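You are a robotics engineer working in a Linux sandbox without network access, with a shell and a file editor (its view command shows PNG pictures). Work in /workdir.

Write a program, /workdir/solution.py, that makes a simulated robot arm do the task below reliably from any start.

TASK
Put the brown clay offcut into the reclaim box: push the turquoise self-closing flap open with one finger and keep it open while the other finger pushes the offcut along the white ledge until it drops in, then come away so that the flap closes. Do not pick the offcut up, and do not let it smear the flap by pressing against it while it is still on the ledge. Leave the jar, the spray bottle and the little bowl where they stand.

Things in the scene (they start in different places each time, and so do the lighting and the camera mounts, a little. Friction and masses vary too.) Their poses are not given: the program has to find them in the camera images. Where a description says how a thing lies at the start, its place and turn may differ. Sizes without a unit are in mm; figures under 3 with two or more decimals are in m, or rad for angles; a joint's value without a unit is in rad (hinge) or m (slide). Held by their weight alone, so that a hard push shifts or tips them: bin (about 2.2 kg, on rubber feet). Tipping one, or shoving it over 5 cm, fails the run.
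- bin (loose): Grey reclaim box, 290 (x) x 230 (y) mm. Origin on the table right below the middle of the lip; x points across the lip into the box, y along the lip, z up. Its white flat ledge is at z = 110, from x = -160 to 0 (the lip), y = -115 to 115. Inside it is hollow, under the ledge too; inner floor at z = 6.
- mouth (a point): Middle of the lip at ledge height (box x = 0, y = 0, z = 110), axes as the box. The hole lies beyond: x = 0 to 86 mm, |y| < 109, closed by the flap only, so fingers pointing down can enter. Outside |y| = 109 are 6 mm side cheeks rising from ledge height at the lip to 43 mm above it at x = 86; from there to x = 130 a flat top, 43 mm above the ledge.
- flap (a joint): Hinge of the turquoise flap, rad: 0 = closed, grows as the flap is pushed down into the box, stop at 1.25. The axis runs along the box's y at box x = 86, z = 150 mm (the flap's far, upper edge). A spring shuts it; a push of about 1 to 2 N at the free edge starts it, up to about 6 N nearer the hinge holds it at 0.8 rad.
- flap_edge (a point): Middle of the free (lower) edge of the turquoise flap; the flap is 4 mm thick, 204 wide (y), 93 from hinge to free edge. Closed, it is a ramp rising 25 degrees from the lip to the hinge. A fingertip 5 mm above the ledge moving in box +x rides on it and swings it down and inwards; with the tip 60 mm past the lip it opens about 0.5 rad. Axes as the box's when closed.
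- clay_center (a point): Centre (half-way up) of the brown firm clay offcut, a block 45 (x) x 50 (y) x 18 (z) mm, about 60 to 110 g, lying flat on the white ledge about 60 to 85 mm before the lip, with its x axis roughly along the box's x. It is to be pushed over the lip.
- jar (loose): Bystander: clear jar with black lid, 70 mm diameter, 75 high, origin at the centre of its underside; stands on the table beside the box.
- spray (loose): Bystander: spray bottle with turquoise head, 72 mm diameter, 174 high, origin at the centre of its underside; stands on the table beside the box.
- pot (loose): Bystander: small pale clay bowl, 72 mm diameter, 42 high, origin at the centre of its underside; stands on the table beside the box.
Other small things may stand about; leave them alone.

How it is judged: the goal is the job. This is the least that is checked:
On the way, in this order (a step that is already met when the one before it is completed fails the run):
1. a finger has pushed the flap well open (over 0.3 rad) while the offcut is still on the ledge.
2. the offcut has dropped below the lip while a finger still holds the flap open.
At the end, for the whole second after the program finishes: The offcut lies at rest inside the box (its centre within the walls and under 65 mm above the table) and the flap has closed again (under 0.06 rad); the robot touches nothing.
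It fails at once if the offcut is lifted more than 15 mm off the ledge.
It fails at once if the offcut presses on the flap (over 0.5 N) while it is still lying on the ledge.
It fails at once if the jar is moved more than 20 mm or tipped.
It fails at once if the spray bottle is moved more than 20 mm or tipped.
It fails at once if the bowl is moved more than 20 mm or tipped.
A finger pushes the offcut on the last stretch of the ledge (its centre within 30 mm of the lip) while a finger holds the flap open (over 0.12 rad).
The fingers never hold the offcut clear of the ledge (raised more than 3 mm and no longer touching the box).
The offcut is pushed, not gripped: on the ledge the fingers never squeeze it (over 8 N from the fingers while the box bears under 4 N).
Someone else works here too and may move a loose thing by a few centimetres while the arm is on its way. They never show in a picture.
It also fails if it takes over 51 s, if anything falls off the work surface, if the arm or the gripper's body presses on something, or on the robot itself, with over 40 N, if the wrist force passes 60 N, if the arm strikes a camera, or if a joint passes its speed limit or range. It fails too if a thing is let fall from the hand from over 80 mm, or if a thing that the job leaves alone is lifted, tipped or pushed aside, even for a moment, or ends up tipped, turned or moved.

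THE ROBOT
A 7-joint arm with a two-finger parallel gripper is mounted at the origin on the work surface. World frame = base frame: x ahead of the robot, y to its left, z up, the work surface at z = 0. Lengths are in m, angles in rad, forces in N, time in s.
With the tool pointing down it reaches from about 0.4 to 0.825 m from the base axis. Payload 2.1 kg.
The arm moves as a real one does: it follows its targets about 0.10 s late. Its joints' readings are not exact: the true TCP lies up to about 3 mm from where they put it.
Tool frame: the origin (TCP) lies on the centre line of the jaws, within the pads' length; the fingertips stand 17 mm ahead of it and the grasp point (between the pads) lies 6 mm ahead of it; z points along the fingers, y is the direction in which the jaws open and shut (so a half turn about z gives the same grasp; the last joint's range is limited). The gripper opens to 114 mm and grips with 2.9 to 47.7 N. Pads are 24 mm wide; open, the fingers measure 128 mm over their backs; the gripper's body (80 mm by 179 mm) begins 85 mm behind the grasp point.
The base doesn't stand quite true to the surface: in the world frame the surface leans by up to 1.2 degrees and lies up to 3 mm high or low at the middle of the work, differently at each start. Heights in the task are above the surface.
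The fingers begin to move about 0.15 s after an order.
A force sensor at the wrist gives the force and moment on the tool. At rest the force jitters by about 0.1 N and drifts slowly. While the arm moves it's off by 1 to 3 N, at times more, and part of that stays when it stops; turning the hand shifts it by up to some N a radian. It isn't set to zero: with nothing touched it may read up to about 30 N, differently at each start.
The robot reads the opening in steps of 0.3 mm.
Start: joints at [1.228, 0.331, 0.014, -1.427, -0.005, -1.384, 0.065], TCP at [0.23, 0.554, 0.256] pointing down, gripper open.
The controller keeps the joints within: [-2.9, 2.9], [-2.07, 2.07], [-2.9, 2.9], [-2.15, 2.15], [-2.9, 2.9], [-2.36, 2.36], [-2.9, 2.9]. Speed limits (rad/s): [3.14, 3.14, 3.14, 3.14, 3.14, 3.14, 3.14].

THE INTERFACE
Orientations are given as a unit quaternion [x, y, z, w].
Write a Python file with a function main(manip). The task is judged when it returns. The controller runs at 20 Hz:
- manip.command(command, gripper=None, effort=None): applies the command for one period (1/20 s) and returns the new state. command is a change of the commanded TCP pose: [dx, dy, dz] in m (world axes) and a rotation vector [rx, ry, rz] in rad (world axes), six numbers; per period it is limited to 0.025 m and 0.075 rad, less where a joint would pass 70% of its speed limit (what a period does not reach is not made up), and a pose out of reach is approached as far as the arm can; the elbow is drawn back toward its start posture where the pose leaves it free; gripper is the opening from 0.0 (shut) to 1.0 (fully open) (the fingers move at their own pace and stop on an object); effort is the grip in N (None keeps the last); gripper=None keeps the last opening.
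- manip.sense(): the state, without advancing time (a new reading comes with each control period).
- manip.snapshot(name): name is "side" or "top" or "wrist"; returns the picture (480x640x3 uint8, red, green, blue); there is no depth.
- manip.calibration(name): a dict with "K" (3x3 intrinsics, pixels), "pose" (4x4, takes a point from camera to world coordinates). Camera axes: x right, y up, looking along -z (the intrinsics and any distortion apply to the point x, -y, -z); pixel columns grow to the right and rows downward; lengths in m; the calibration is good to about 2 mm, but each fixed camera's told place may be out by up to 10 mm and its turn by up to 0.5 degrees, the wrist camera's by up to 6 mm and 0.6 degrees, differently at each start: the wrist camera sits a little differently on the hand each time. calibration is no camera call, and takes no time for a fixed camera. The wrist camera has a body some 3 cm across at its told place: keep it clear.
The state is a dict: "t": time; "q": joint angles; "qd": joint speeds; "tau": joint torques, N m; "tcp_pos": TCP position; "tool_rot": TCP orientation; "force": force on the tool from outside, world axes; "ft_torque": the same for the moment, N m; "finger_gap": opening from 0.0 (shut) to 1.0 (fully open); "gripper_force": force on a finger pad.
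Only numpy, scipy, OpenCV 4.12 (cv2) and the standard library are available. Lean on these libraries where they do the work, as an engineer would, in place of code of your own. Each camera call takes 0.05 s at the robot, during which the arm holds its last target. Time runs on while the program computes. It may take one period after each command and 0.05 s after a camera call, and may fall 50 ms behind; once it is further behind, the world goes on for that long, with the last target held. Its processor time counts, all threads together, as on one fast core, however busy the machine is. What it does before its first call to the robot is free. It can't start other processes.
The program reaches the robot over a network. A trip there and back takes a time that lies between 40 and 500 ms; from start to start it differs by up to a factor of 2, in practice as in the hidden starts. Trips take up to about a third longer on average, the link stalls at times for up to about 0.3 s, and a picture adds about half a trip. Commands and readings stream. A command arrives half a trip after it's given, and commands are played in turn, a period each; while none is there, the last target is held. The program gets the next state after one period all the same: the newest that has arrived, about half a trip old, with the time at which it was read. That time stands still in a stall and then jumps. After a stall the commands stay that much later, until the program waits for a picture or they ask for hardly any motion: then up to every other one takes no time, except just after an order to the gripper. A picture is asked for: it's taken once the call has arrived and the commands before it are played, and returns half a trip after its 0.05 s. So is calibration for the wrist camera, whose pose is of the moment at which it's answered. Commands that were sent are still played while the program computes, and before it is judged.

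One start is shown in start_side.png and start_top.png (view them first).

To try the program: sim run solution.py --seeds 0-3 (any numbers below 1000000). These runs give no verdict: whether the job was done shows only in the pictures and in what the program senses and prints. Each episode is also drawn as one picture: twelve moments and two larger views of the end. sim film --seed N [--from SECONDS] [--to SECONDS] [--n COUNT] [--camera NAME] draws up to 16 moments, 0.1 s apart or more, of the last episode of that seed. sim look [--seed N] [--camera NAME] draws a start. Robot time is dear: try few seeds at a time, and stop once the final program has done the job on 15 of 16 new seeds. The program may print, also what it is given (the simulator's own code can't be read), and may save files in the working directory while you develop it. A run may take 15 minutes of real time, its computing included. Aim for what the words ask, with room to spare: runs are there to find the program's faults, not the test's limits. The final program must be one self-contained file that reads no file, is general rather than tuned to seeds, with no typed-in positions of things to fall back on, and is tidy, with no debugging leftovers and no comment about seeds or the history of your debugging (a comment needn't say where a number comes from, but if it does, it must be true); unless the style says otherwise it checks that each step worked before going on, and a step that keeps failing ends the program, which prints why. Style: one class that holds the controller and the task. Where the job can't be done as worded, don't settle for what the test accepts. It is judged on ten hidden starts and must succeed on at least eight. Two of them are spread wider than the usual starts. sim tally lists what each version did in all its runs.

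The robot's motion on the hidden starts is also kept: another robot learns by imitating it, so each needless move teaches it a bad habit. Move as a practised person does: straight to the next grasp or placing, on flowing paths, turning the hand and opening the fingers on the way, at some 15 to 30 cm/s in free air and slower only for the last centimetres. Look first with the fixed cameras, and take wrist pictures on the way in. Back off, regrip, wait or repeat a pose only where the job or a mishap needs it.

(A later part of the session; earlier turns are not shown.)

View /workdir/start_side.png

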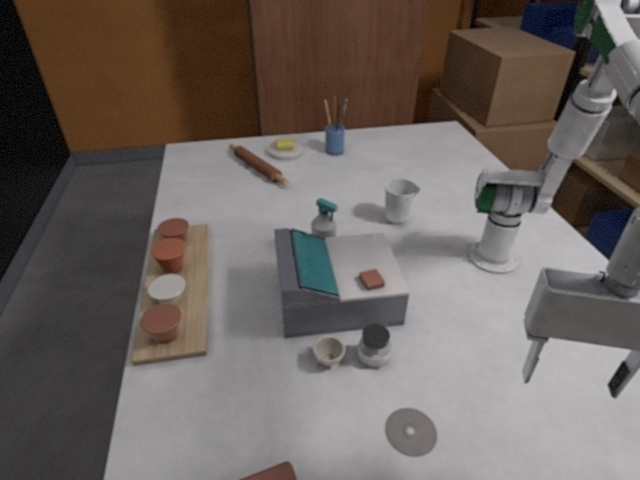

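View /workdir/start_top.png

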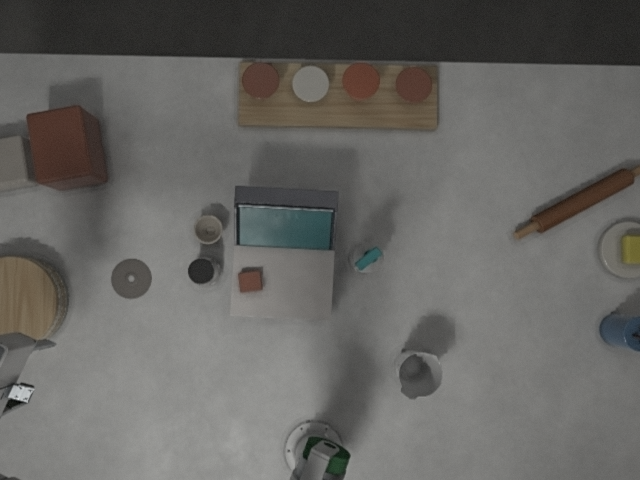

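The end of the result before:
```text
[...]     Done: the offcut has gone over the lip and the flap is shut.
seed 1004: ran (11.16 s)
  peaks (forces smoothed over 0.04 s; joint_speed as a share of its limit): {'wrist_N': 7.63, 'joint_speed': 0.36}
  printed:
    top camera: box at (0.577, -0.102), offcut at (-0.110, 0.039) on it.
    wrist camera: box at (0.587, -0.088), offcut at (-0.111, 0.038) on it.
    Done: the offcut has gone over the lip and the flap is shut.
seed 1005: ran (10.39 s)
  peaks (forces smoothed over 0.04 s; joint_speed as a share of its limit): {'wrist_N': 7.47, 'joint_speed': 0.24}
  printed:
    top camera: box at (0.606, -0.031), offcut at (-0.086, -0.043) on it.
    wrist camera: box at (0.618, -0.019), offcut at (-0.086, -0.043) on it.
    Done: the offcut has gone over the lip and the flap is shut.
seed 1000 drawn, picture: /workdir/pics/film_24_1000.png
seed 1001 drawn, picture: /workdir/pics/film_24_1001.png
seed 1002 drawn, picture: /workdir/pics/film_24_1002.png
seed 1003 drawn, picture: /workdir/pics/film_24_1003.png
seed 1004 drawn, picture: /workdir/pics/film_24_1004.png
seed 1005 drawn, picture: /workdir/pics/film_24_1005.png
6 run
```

```bash
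cd /workdir; cat > chk.py <<'E'
import re,sys,subprocess,cv2,numpy as np
rows=[]
def film(s,a,b,n,c):
    o=subprocess.run(f'sim film --seed {s} --from {a:.2f} --to {b:.2f} --n {n} --camera {c}',shell=True,capture_output=True,text=True).stdout
    return cv2.imread(re.search(r'/workdir\S+png',o)[0])
for s,T in re.findall(r'seed (\d+): \w+ \(([\d.]+) s',open(sys.argv[1]).read()):
    T=float(T);w=film(s,T-3.9,T-2.4,4,'wrist');t=film(s,0,T-.05,2,'side')
    t=t[:,:t.shape[0]*8//3]
    rows.append(np.hstack([cv2.resize(w,(1200,225)),cv2.resize(t,(600,225),interpolation=cv2.INTER_AREA)]));cv2.putText(rows[-1],s,(5,40),0,.7,(0,0,255),2)
cv2.imwrite('m.png',np.vstack(rows))
E
python3 chk.py fin1.txt
```

View /workdir/m.png

View /workdir/pics/film_24_1001.png

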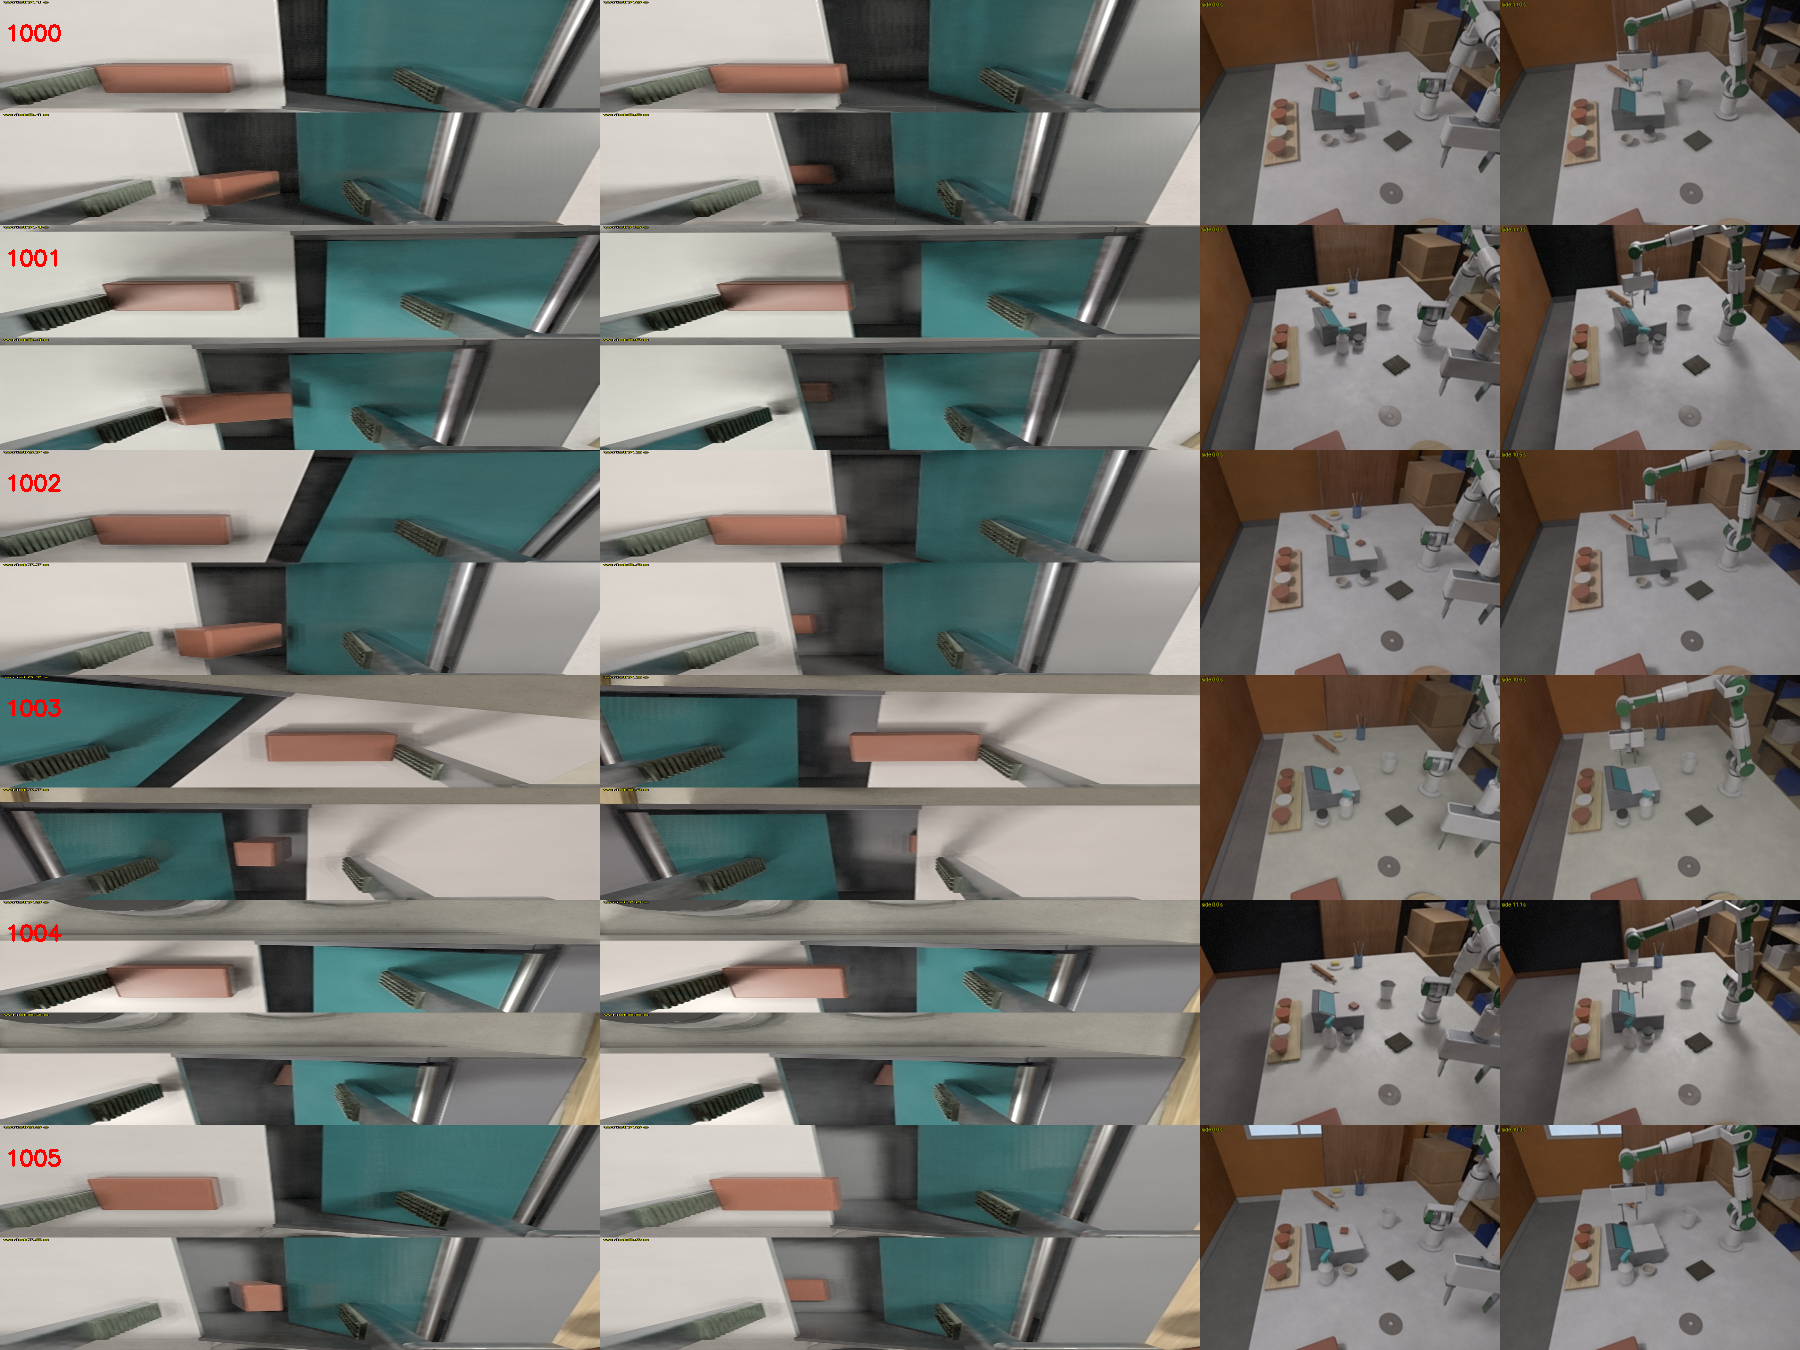

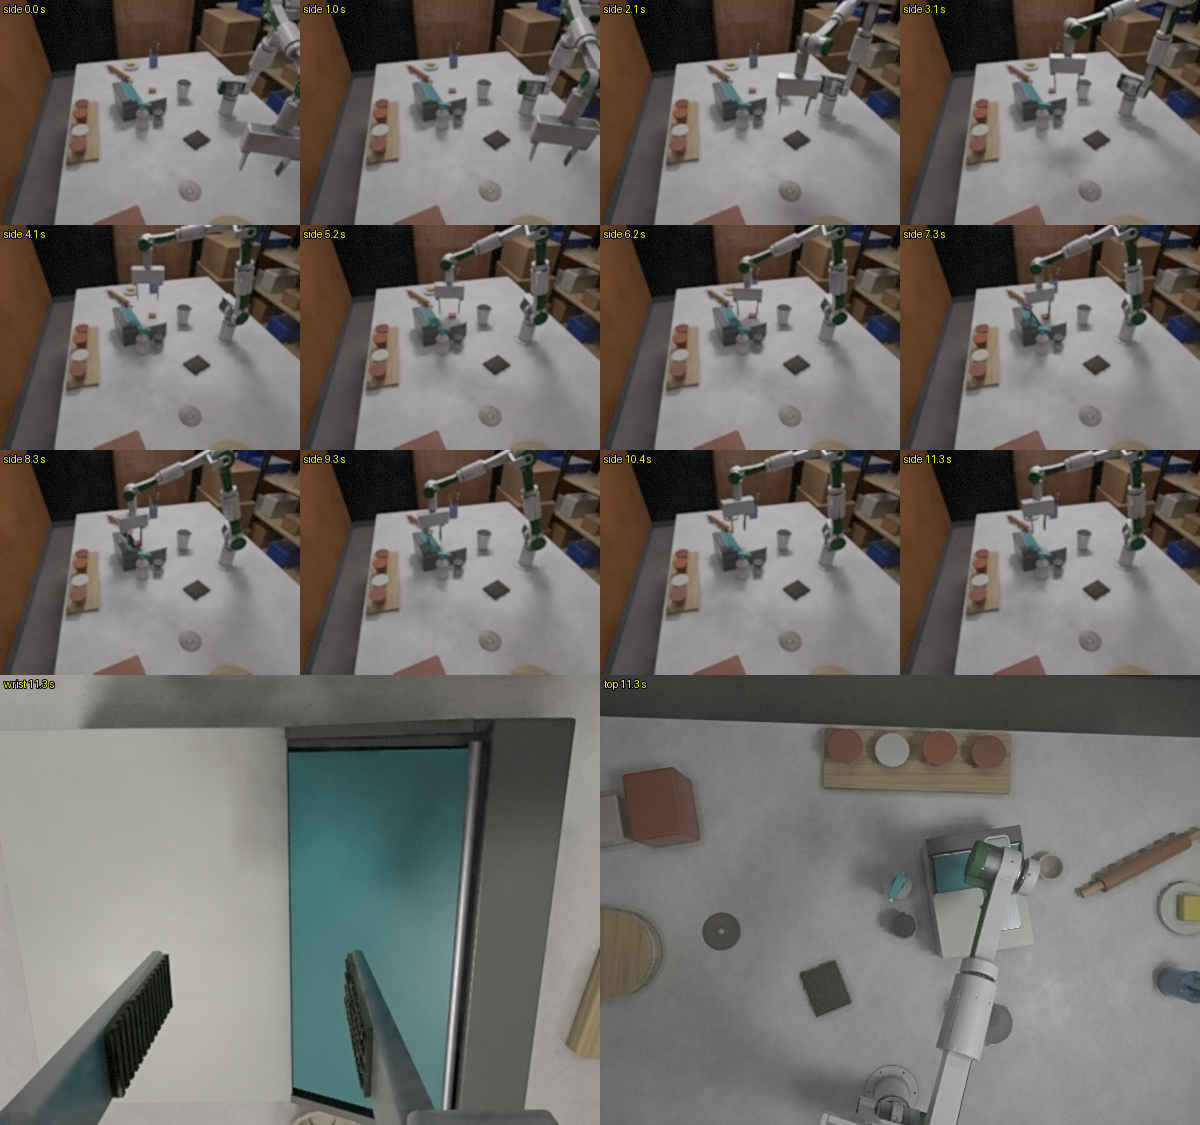

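```bash
cd /workdir; sed -i 's/^    t=t\[/    w=np.hstack(np.split(w,2)); t=t[/' chk.py; (sim run solution.py --seeds 1006-1010; sim run solution.py --seeds 1011-1015) | tee fin2.txt | grep -v drawn; python3 chk.py fin2.txt
```

View /workdir/m.png

```text
seed 1006: ran (9.79 s, 0.05 s of it while the program computed)
  peaks (forces smoothed over 0.04 s; joint_speed as a share of its limit): {'wrist_N': 7.26, 'joint_speed': 0.32}
  printed:
    top camera: box at (0.558, 0.017), offcut at (-0.065, -0.063) on it.
    wrist camera: box at (0.560, 0.020), offcut at (-0.064, -0.063) on it.
    Done: the offcut has gone over the lip and the flap is shut.
seed 1007: ran (9.72 s)
  peaks (forces smoothed over 0.04 s; joint_speed as a share of its limit): {'wrist_N': 7.43, 'joint_speed': 0.35}
  printed:
    top camera: box at (0.597, 0.147), offcut at (-0.097, 0.016) on it.
    wrist camera: box at (0.605, 0.152), offcut at (-0.097, 0.018) on it.
    Done: the offcut has gone over the lip and the flap is shut.
seed 1008: ran (9.97 s, 0.05 s of it while the program computed)
  peaks (forces smoothed over 0.04 s; joint_speed as a share of its limit): {'wrist_N': 7.36, 'joint_speed': 0.34}
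  printed:
    top camera: box at (0.528, 0.026), offcut at (-0.077, 0.002) on it.
    wrist camera: box at (0.518, 0.023), offcut at (-0.077, -0.001) on it.
    Done: the offcut has gone over the lip and the flap is shut.
seed 1009: ran (9.69 s, 0.05 s of it while the program computed)
  peaks (forces smoothed over 0.04 s; joint_speed as a share of its limit): {'wrist_N': 7.34, 'joint_speed': 0.25}
  printed:
    top camera: box at (0.492, -0.019), offcut at (-0.070, 0.046) on it.
    wrist camera: box at (0.497, -0.008), offcut at (-0.071, 0.045) on it.
    Done: the offcut has gone over the lip and the flap is shut.
seed 1010: ran (9.89 s)
  peaks (forces smoothed over 0.04 s; joint_speed as a share of its limit): {'wrist_N': 6.42, 'joint_speed': 0.39}
  printed:
    top camera: box at (0.482, -0.083), offcut at (-0.057, 0.021) on it.
    wrist camera: box at (0.491, -0.085), offcut at (-0.058, 0.023) on it.
    Done: the offcut has gone over the lip and the flap is shut.
5 run
seed 1011: ran (10.43 s, 0.05 s of it while the program computed)
  peaks (forces smoothed over 0.04 s; joint_speed as a share of its limit): {'wrist_N': 7.44, 'joint_speed': 0.27}
  printed:
    top camera: box at (0.596, -0.016), offcut at (-0.095, -0.014) on it.
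    wrist camera: box at (0.587, -0.015), offcut at (-0.095, -0.015) on it.
    Done: the offcut has gone over the lip and the flap is shut.
seed 1012: ran (9.93 s)
  peaks (forces smoothed over 0.04 s; joint_speed as a share of its limit): {'wrist_N': 7.87, 'joint_speed': 0.25}
  printed:
    top camera: box at (0.511, 0.133), offcut at (-0.097, 0.022) on it.
    wrist camera: box at (0.500, 0.134), offcut at (-0.097, 0.022) on it.
    Done: the offcut has gone over the lip and the flap is shut.
seed 1013: ran (10.59 s)
  peaks (forces smoothed over 0.04 s; joint_speed as a share of its limit): {'wrist_N': 6.65, 'joint_speed': 0.41}
  printed:
    top camera: box at (0.499, -0.193), offcut at (-0.072, 0.025) on it.
    wrist camera: box at (0.505, -0.193), offcut at (-0.071, 0.025) on it.
    Done: the offcut has gone over the lip and the flap is shut.
seed 1014: ran (10.0 s)
  peaks (forces smoothed over 0.04 s; joint_speed as a share of its limit): {'wrist_N': 7.83, 'joint_speed': 0.37}
  printed:
    top camera: box at (0.519, 0.134), offcut at (-0.096, 0.002) on it.
    wrist camera: box at (0.522, 0.132), offcut at (-0.095, 0.001) on it.
    Done: the offcut has gone over the lip and the flap is shut.
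seed 1015: ran (9.78 s)
  peaks (forces smoothed over 0.04 s; joint_speed as a share of its limit): {'wrist_N': 7.27, 'joint_speed': 0.27}
  printed:
    top camera: box at (0.587, -0.019), offcut at (-0.072, 0.063) on it.
    wrist camera: box at (0.596, -0.025), offcut at (-0.072, 0.061) on it.
    Done: the offcut has gone over the lip and the flap is shut.
5 run
```

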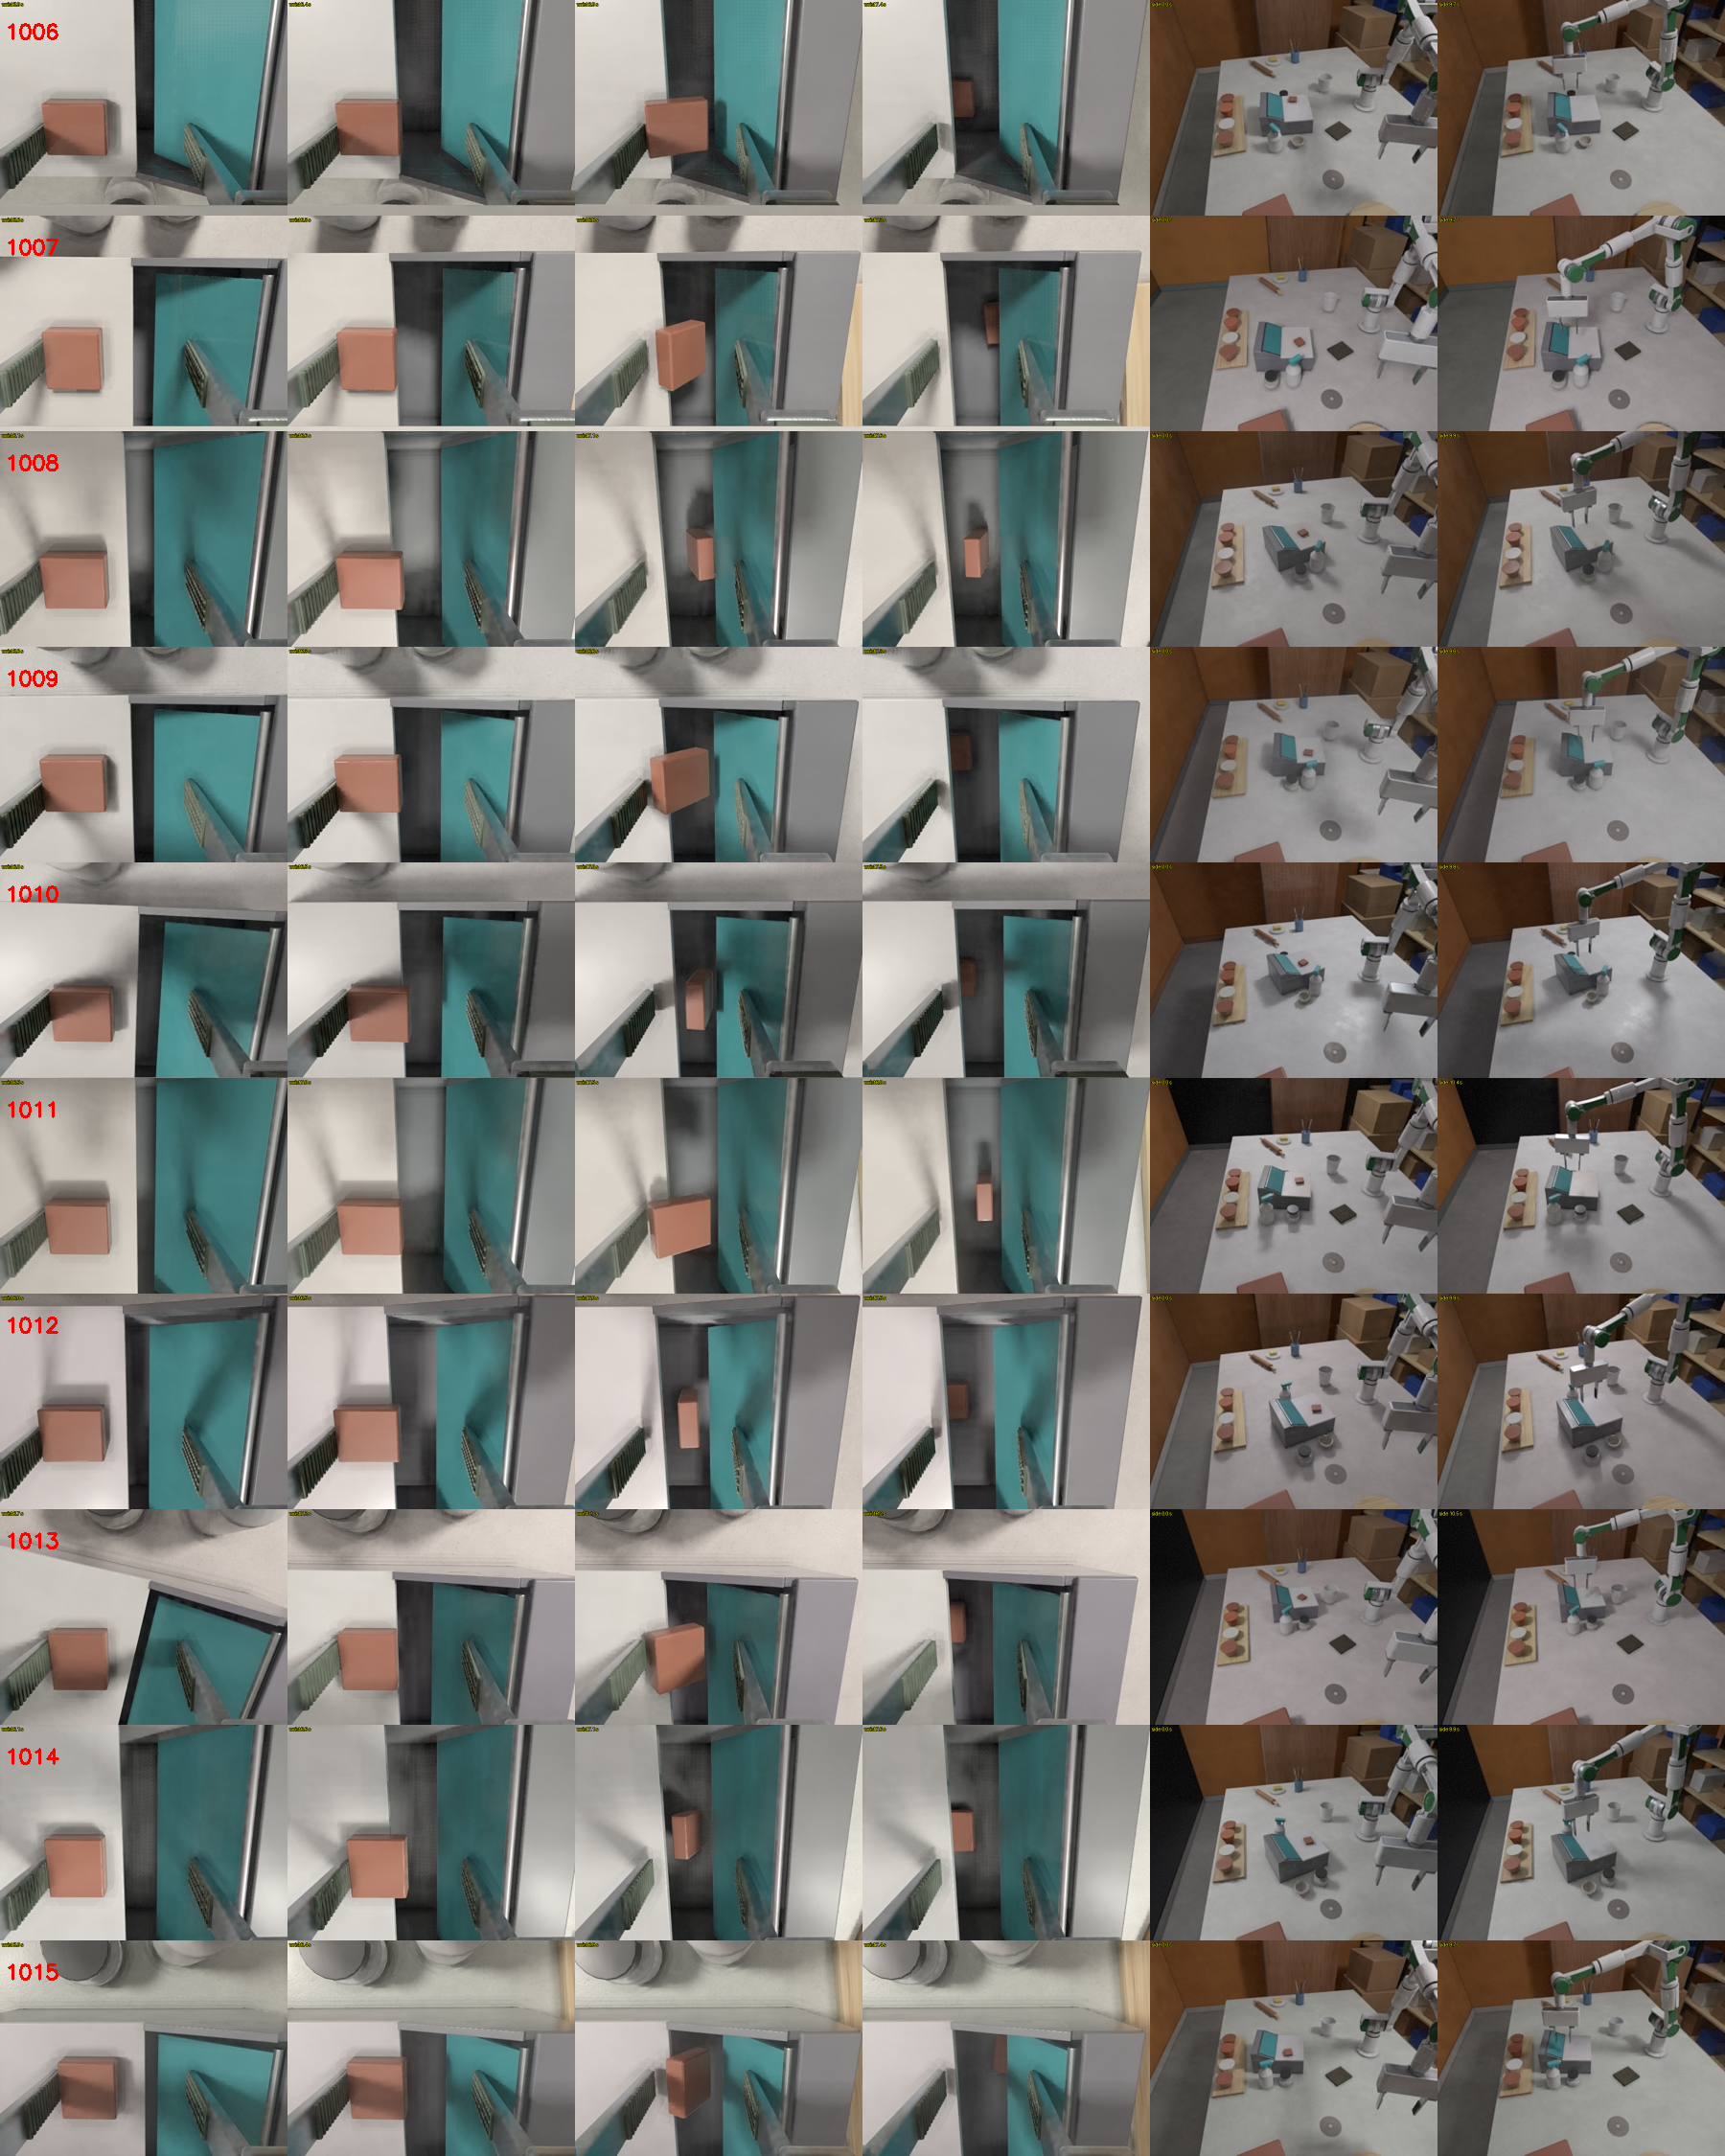

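```bash
cd /workdir; sim tally; grep -nE "seed|pickle|open\(|imwrite|imread" solution.py; wc -l solution.py; sed -n '/-- the task/,$p' solution.py
```

```text
version 1, grab.py: 3 runs, on seeds 1-3; peak wrist force 0 N, highest fall 0 mm, largest shift of a thing to be left alone 0 mm
version 2, probe.py: 3 runs, on seeds 1-3; peak wrist force 10 N, highest fall 0 mm, largest shift of a thing to be left alone 0 mm
version 3, dev.py: 3 runs, on seeds 1-3; peak wrist force 7 N, highest fall 57 mm, largest shift of a thing to be left alone 0 mm
version 4, dev.py: 6 runs, on seeds 44-49; peak wrist force 8 N, highest fall 67 mm, largest shift of a thing to be left alone 0 mm
version 5, dev_a.py: 1 runs, on seeds 20; peak wrist force 8 N, highest fall 56 mm, largest shift of a thing to be left alone 0 mm
version 6, dev_b.py: 1 runs, on seeds 36; peak wrist force 7 N, highest fall 41 mm, largest shift of a thing to be left alone 0 mm
version 7, dev_c.py: 1 runs, on seeds 11; peak wrist force 8 N, highest fall 43 mm, largest shift of a thing to be left alone 0 mm
version 8, solution.py as it stands: 16 runs, on seeds 1000-1015; peak wrist force 8 N, highest fall 65 mm, largest shift of a thing to be left alone 0 mm
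573 solution.py
    # ------------------------------------------------------------------ the task

    def report(self, camera, offcut):
        print(f"{camera} camera: box at ({self.box[0, 3]:.3f}, {self.box[1, 3]:.3f}), "
              f"offcut at ({offcut[0]:.3f}, {offcut[1]:.3f}) on it.")

    def survey(self):
        """Find the box and the offcut with a fixed camera; returns the offcut's pose."""
        for name in ("top", "side"):
            view = self.fixed_view(name)
            for self.box in self.box_candidates(view):
                offcut = self.find_offcut(view)
                if offcut is not None:
                    self.report(name, offcut)
                    return offcut
        raise RuntimeError("the fixed cameras show no box with an offcut on its ledge")

    def inspect(self, offcut):
        """Go above the offcut and measure it and the box afresh; None if either is not seen."""
        start = self.settings(self.plan_push(offcut, turn_cost=0.2), PUSH_HEIGHT)[0]
        self.glide(self.viewpoint(start, LOOK_HEIGHT))
        view = self.look()
        return self.find_offcut(view) if self.locate_box(view) else None

    def straddle(self, offcut):
        """Lower the jaws astride the offcut. Its pose from close up; None if things have moved."""
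        push = self.plan_push(offcut, turn_cost=1.0)
        way_down = [self.settings(push, height)[0] for height in (0.095, 0.055, PUSH_HEIGHT)]
        if not self.glide(*way_down, speeds=(FREE_SPEED, NEAR_SPEED), guarded=True):
            return None
        view = self.look()
        self.box = self.fit_edges(view, self.box, [0.002, 0.002, 0, 0, 0, 0.005], (12, 4)).box
        seen = self.find_offcut(view)
        finger_on_flap = self.leading_x(push)[0] > 0.015
        if seen is None or not (finger_on_flap or self.flap_is_in_place(view)):
            return None
        shift, turn = np.linalg.norm(seen[:2] - offcut[:2]), seen[2] - offcut[2]
        return seen if shift < 0.01 and abs(np.sin(2 * turn)) < 0.35 else None

    def push_in(self, offcut):
        """Open the flap and push the offcut over the lip; push again if it stays there."""
        for again in (False, True):
            path = self.settings(self.plan_push(offcut, turn_cost=50.0), PUSH_HEIGHT)
            if again:
                self.get_behind(path[0])
            path[0] = self.target
            if not self.follow(path, PUSH_SPEED, PUSH_TURN_RATE, guarded=True):
                print("The push met resistance.")
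                return
            offcut = self.find_offcut(self.wrist_view())
            if offcut is not None:      # it may have been caught in the act of falling
                offcut = self.find_offcut(self.wrist_view())
            if offcut is None or offcut[0] < -np.linalg.norm(CLAY_HALF):
                return

    def get_behind(self, start):
        """Draw the trailing finger straight back, then across to the start of a new push."""
        back, axis = self.target.copy(), self.direction(self.target[3])
        back[:2] += axis * (axis @ (start[:2] - back[:2]))
        back[4] = start[4]
        self.glide(back, back, start, speeds=(NEAR_SPEED, NEAR_SPEED), guarded=True)

    def come_away(self, height):
        """Rise and draw back over the ledge; the flap follows the leading finger shut."""
        self.glide(self.viewpoint(self.target, height), speeds=(NEAR_SPEED, FREE_SPEED))

    def leftover(self):
        """The offcut's pose if it is still on the ledge; None if it is gone and the flap shut."""
        for _ in range(ATTEMPTS):
            view = self.look()
            offcut = self.find_offcut(view)
            if offcut is not None or self.flap_is_in_place(view):
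                return offcut
        raise RuntimeError("the offcut has left the ledge, but the flap is not seen to close")

    def run(self):
        self.calibrate_wrist_camera()
        offcut = self.survey()
        for _ in range(ATTEMPTS):
            offcut = self.inspect(offcut)
            if offcut is None:
                print("The wrist camera did not find the box and the offcut.")
                offcut = self.survey()
                continue
            self.report("wrist", offcut)
            between_jaws = self.straddle(offcut)
            if between_jaws is None:
                print("The offcut or the box was not where it had been seen.")
                self.come_away(LOOK_HEIGHT)
                continue
            self.push_in(between_jaws)
            self.come_away(LEAVE_HEIGHT)
            offcut = self.leftover()
            if offcut is None:
                print("Done: the offcut has gone over the lip and the flap is shut.")
                return
            print("The offcut is still on the ledge.")
        raise RuntimeError(f"the offcut is not in the box after {ATTEMPTS} attempts")


def main(manip):
    try:
        OffcutPusher(manip).run()
    except RuntimeError as failure:
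        print(f"Stopped: {failure}.")
```

```bash
cd /workdir; cat > tip.py <<'E'
import numpy as np, itertools
P=np.array(list(itertools.product((.0225,.025),(.02,.04,.06,.08),(.2,.35,.5,.7,1.0,1.3))));a,v,mu=P.T;b=.009;I=(a*a+b*b)/3
x=0*a;z=x+b;th=0*a;vx=v.copy();vz=0*a;w=0*a;last=z.copy();fall=x+np.nan;dt=1e-5
for i in range(90000):
    c,s=np.cos(th),np.sin(th);u=-x*c-z*s;pen=b+(x*s-z*c);px,pz=vx+w*z,vz-w*x
    N=np.where((pen>0)&(pen<.002)&(abs(u)<a),np.maximum(2e5*pen-200*(-px*s+pz*c),0),0);T=-mu*N*np.tanh((px*c+pz*s)/.002)
    fx,fz=T*c-N*s,T*s+N*c;M=-x*fz+z*fx
    rx,rz=-a*c,-a*s;F=2e5*np.maximum(-a+np.minimum(v*i*dt,.014)-x-rx,0);fx=fx+F;M-=rz*F
    vx+=fx*dt;vz+=(fz-9.81)*dt;w+=M/I*dt;x=x+vx*dt;z=z+vz*dt;th=th+w*dt;last=np.where(N+F>0,z,last)
    hit=np.isnan(fall)&(z-a*abs(s)-b*abs(c)<-.104);fall[hit]=(last-z)[hit]
print((fall*1e3).round().reshape(2,4,6))
E
python3 tip.py
```

```text
[[[82. 85. 88. 93. 98. 97.]
  [83. 86. 89. 94. 98. 96.]
  [84. 87. 90. 95. 97. 95.]
  [85. 89. 92. 96. 97. 95.]]

 [[79. 81. 84. 89. 94. 99.]
  [80. 82. 85. 90. 96. 97.]
  [81. 84. 87. 91. 98. 96.]
  [82. 85. 89. 92. 98. 96.]]]
```

```bash
cd /workdir; sed -i 's/;dt=1e-5/;dt=1e-5;low=0*a;tl=0*a;A=0*a;B=0*a/; s/^    hit=/    low=np.where(N+F>0,z-a*abs(s)-b*abs(c)+.104,low);tl=np.where(N+F>0,i*dt,tl)\n    hit=/; s/fall\[hit\]=(last-z)\[hit\]/&;A[hit]=low[hit];B[hit]=4.9*(i*dt-tl[hit])**2/; s/^print.*/for n,X in (("lowest point at release",A),("from flight time",B)): print(n,(X*1e3).round().reshape(2,4,6)[0],sep="\\n")/' tip.py; python3 tip.py
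```

```text
lowest point at release
[[83. 84. 84. 84. 84. 84.]
 [83. 84. 84. 84. 84. 84.]
 [84. 84. 84. 84. 84. 84.]
 [84. 84. 84. 84. 84. 84.]]
from flight time
[[52. 58. 63. 68. 74. 74.]
 [54. 59. 64. 69. 74. 73.]
 [56. 61. 65. 70. 73. 72.]
 [57. 62. 66. 71. 72. 71.]]
```

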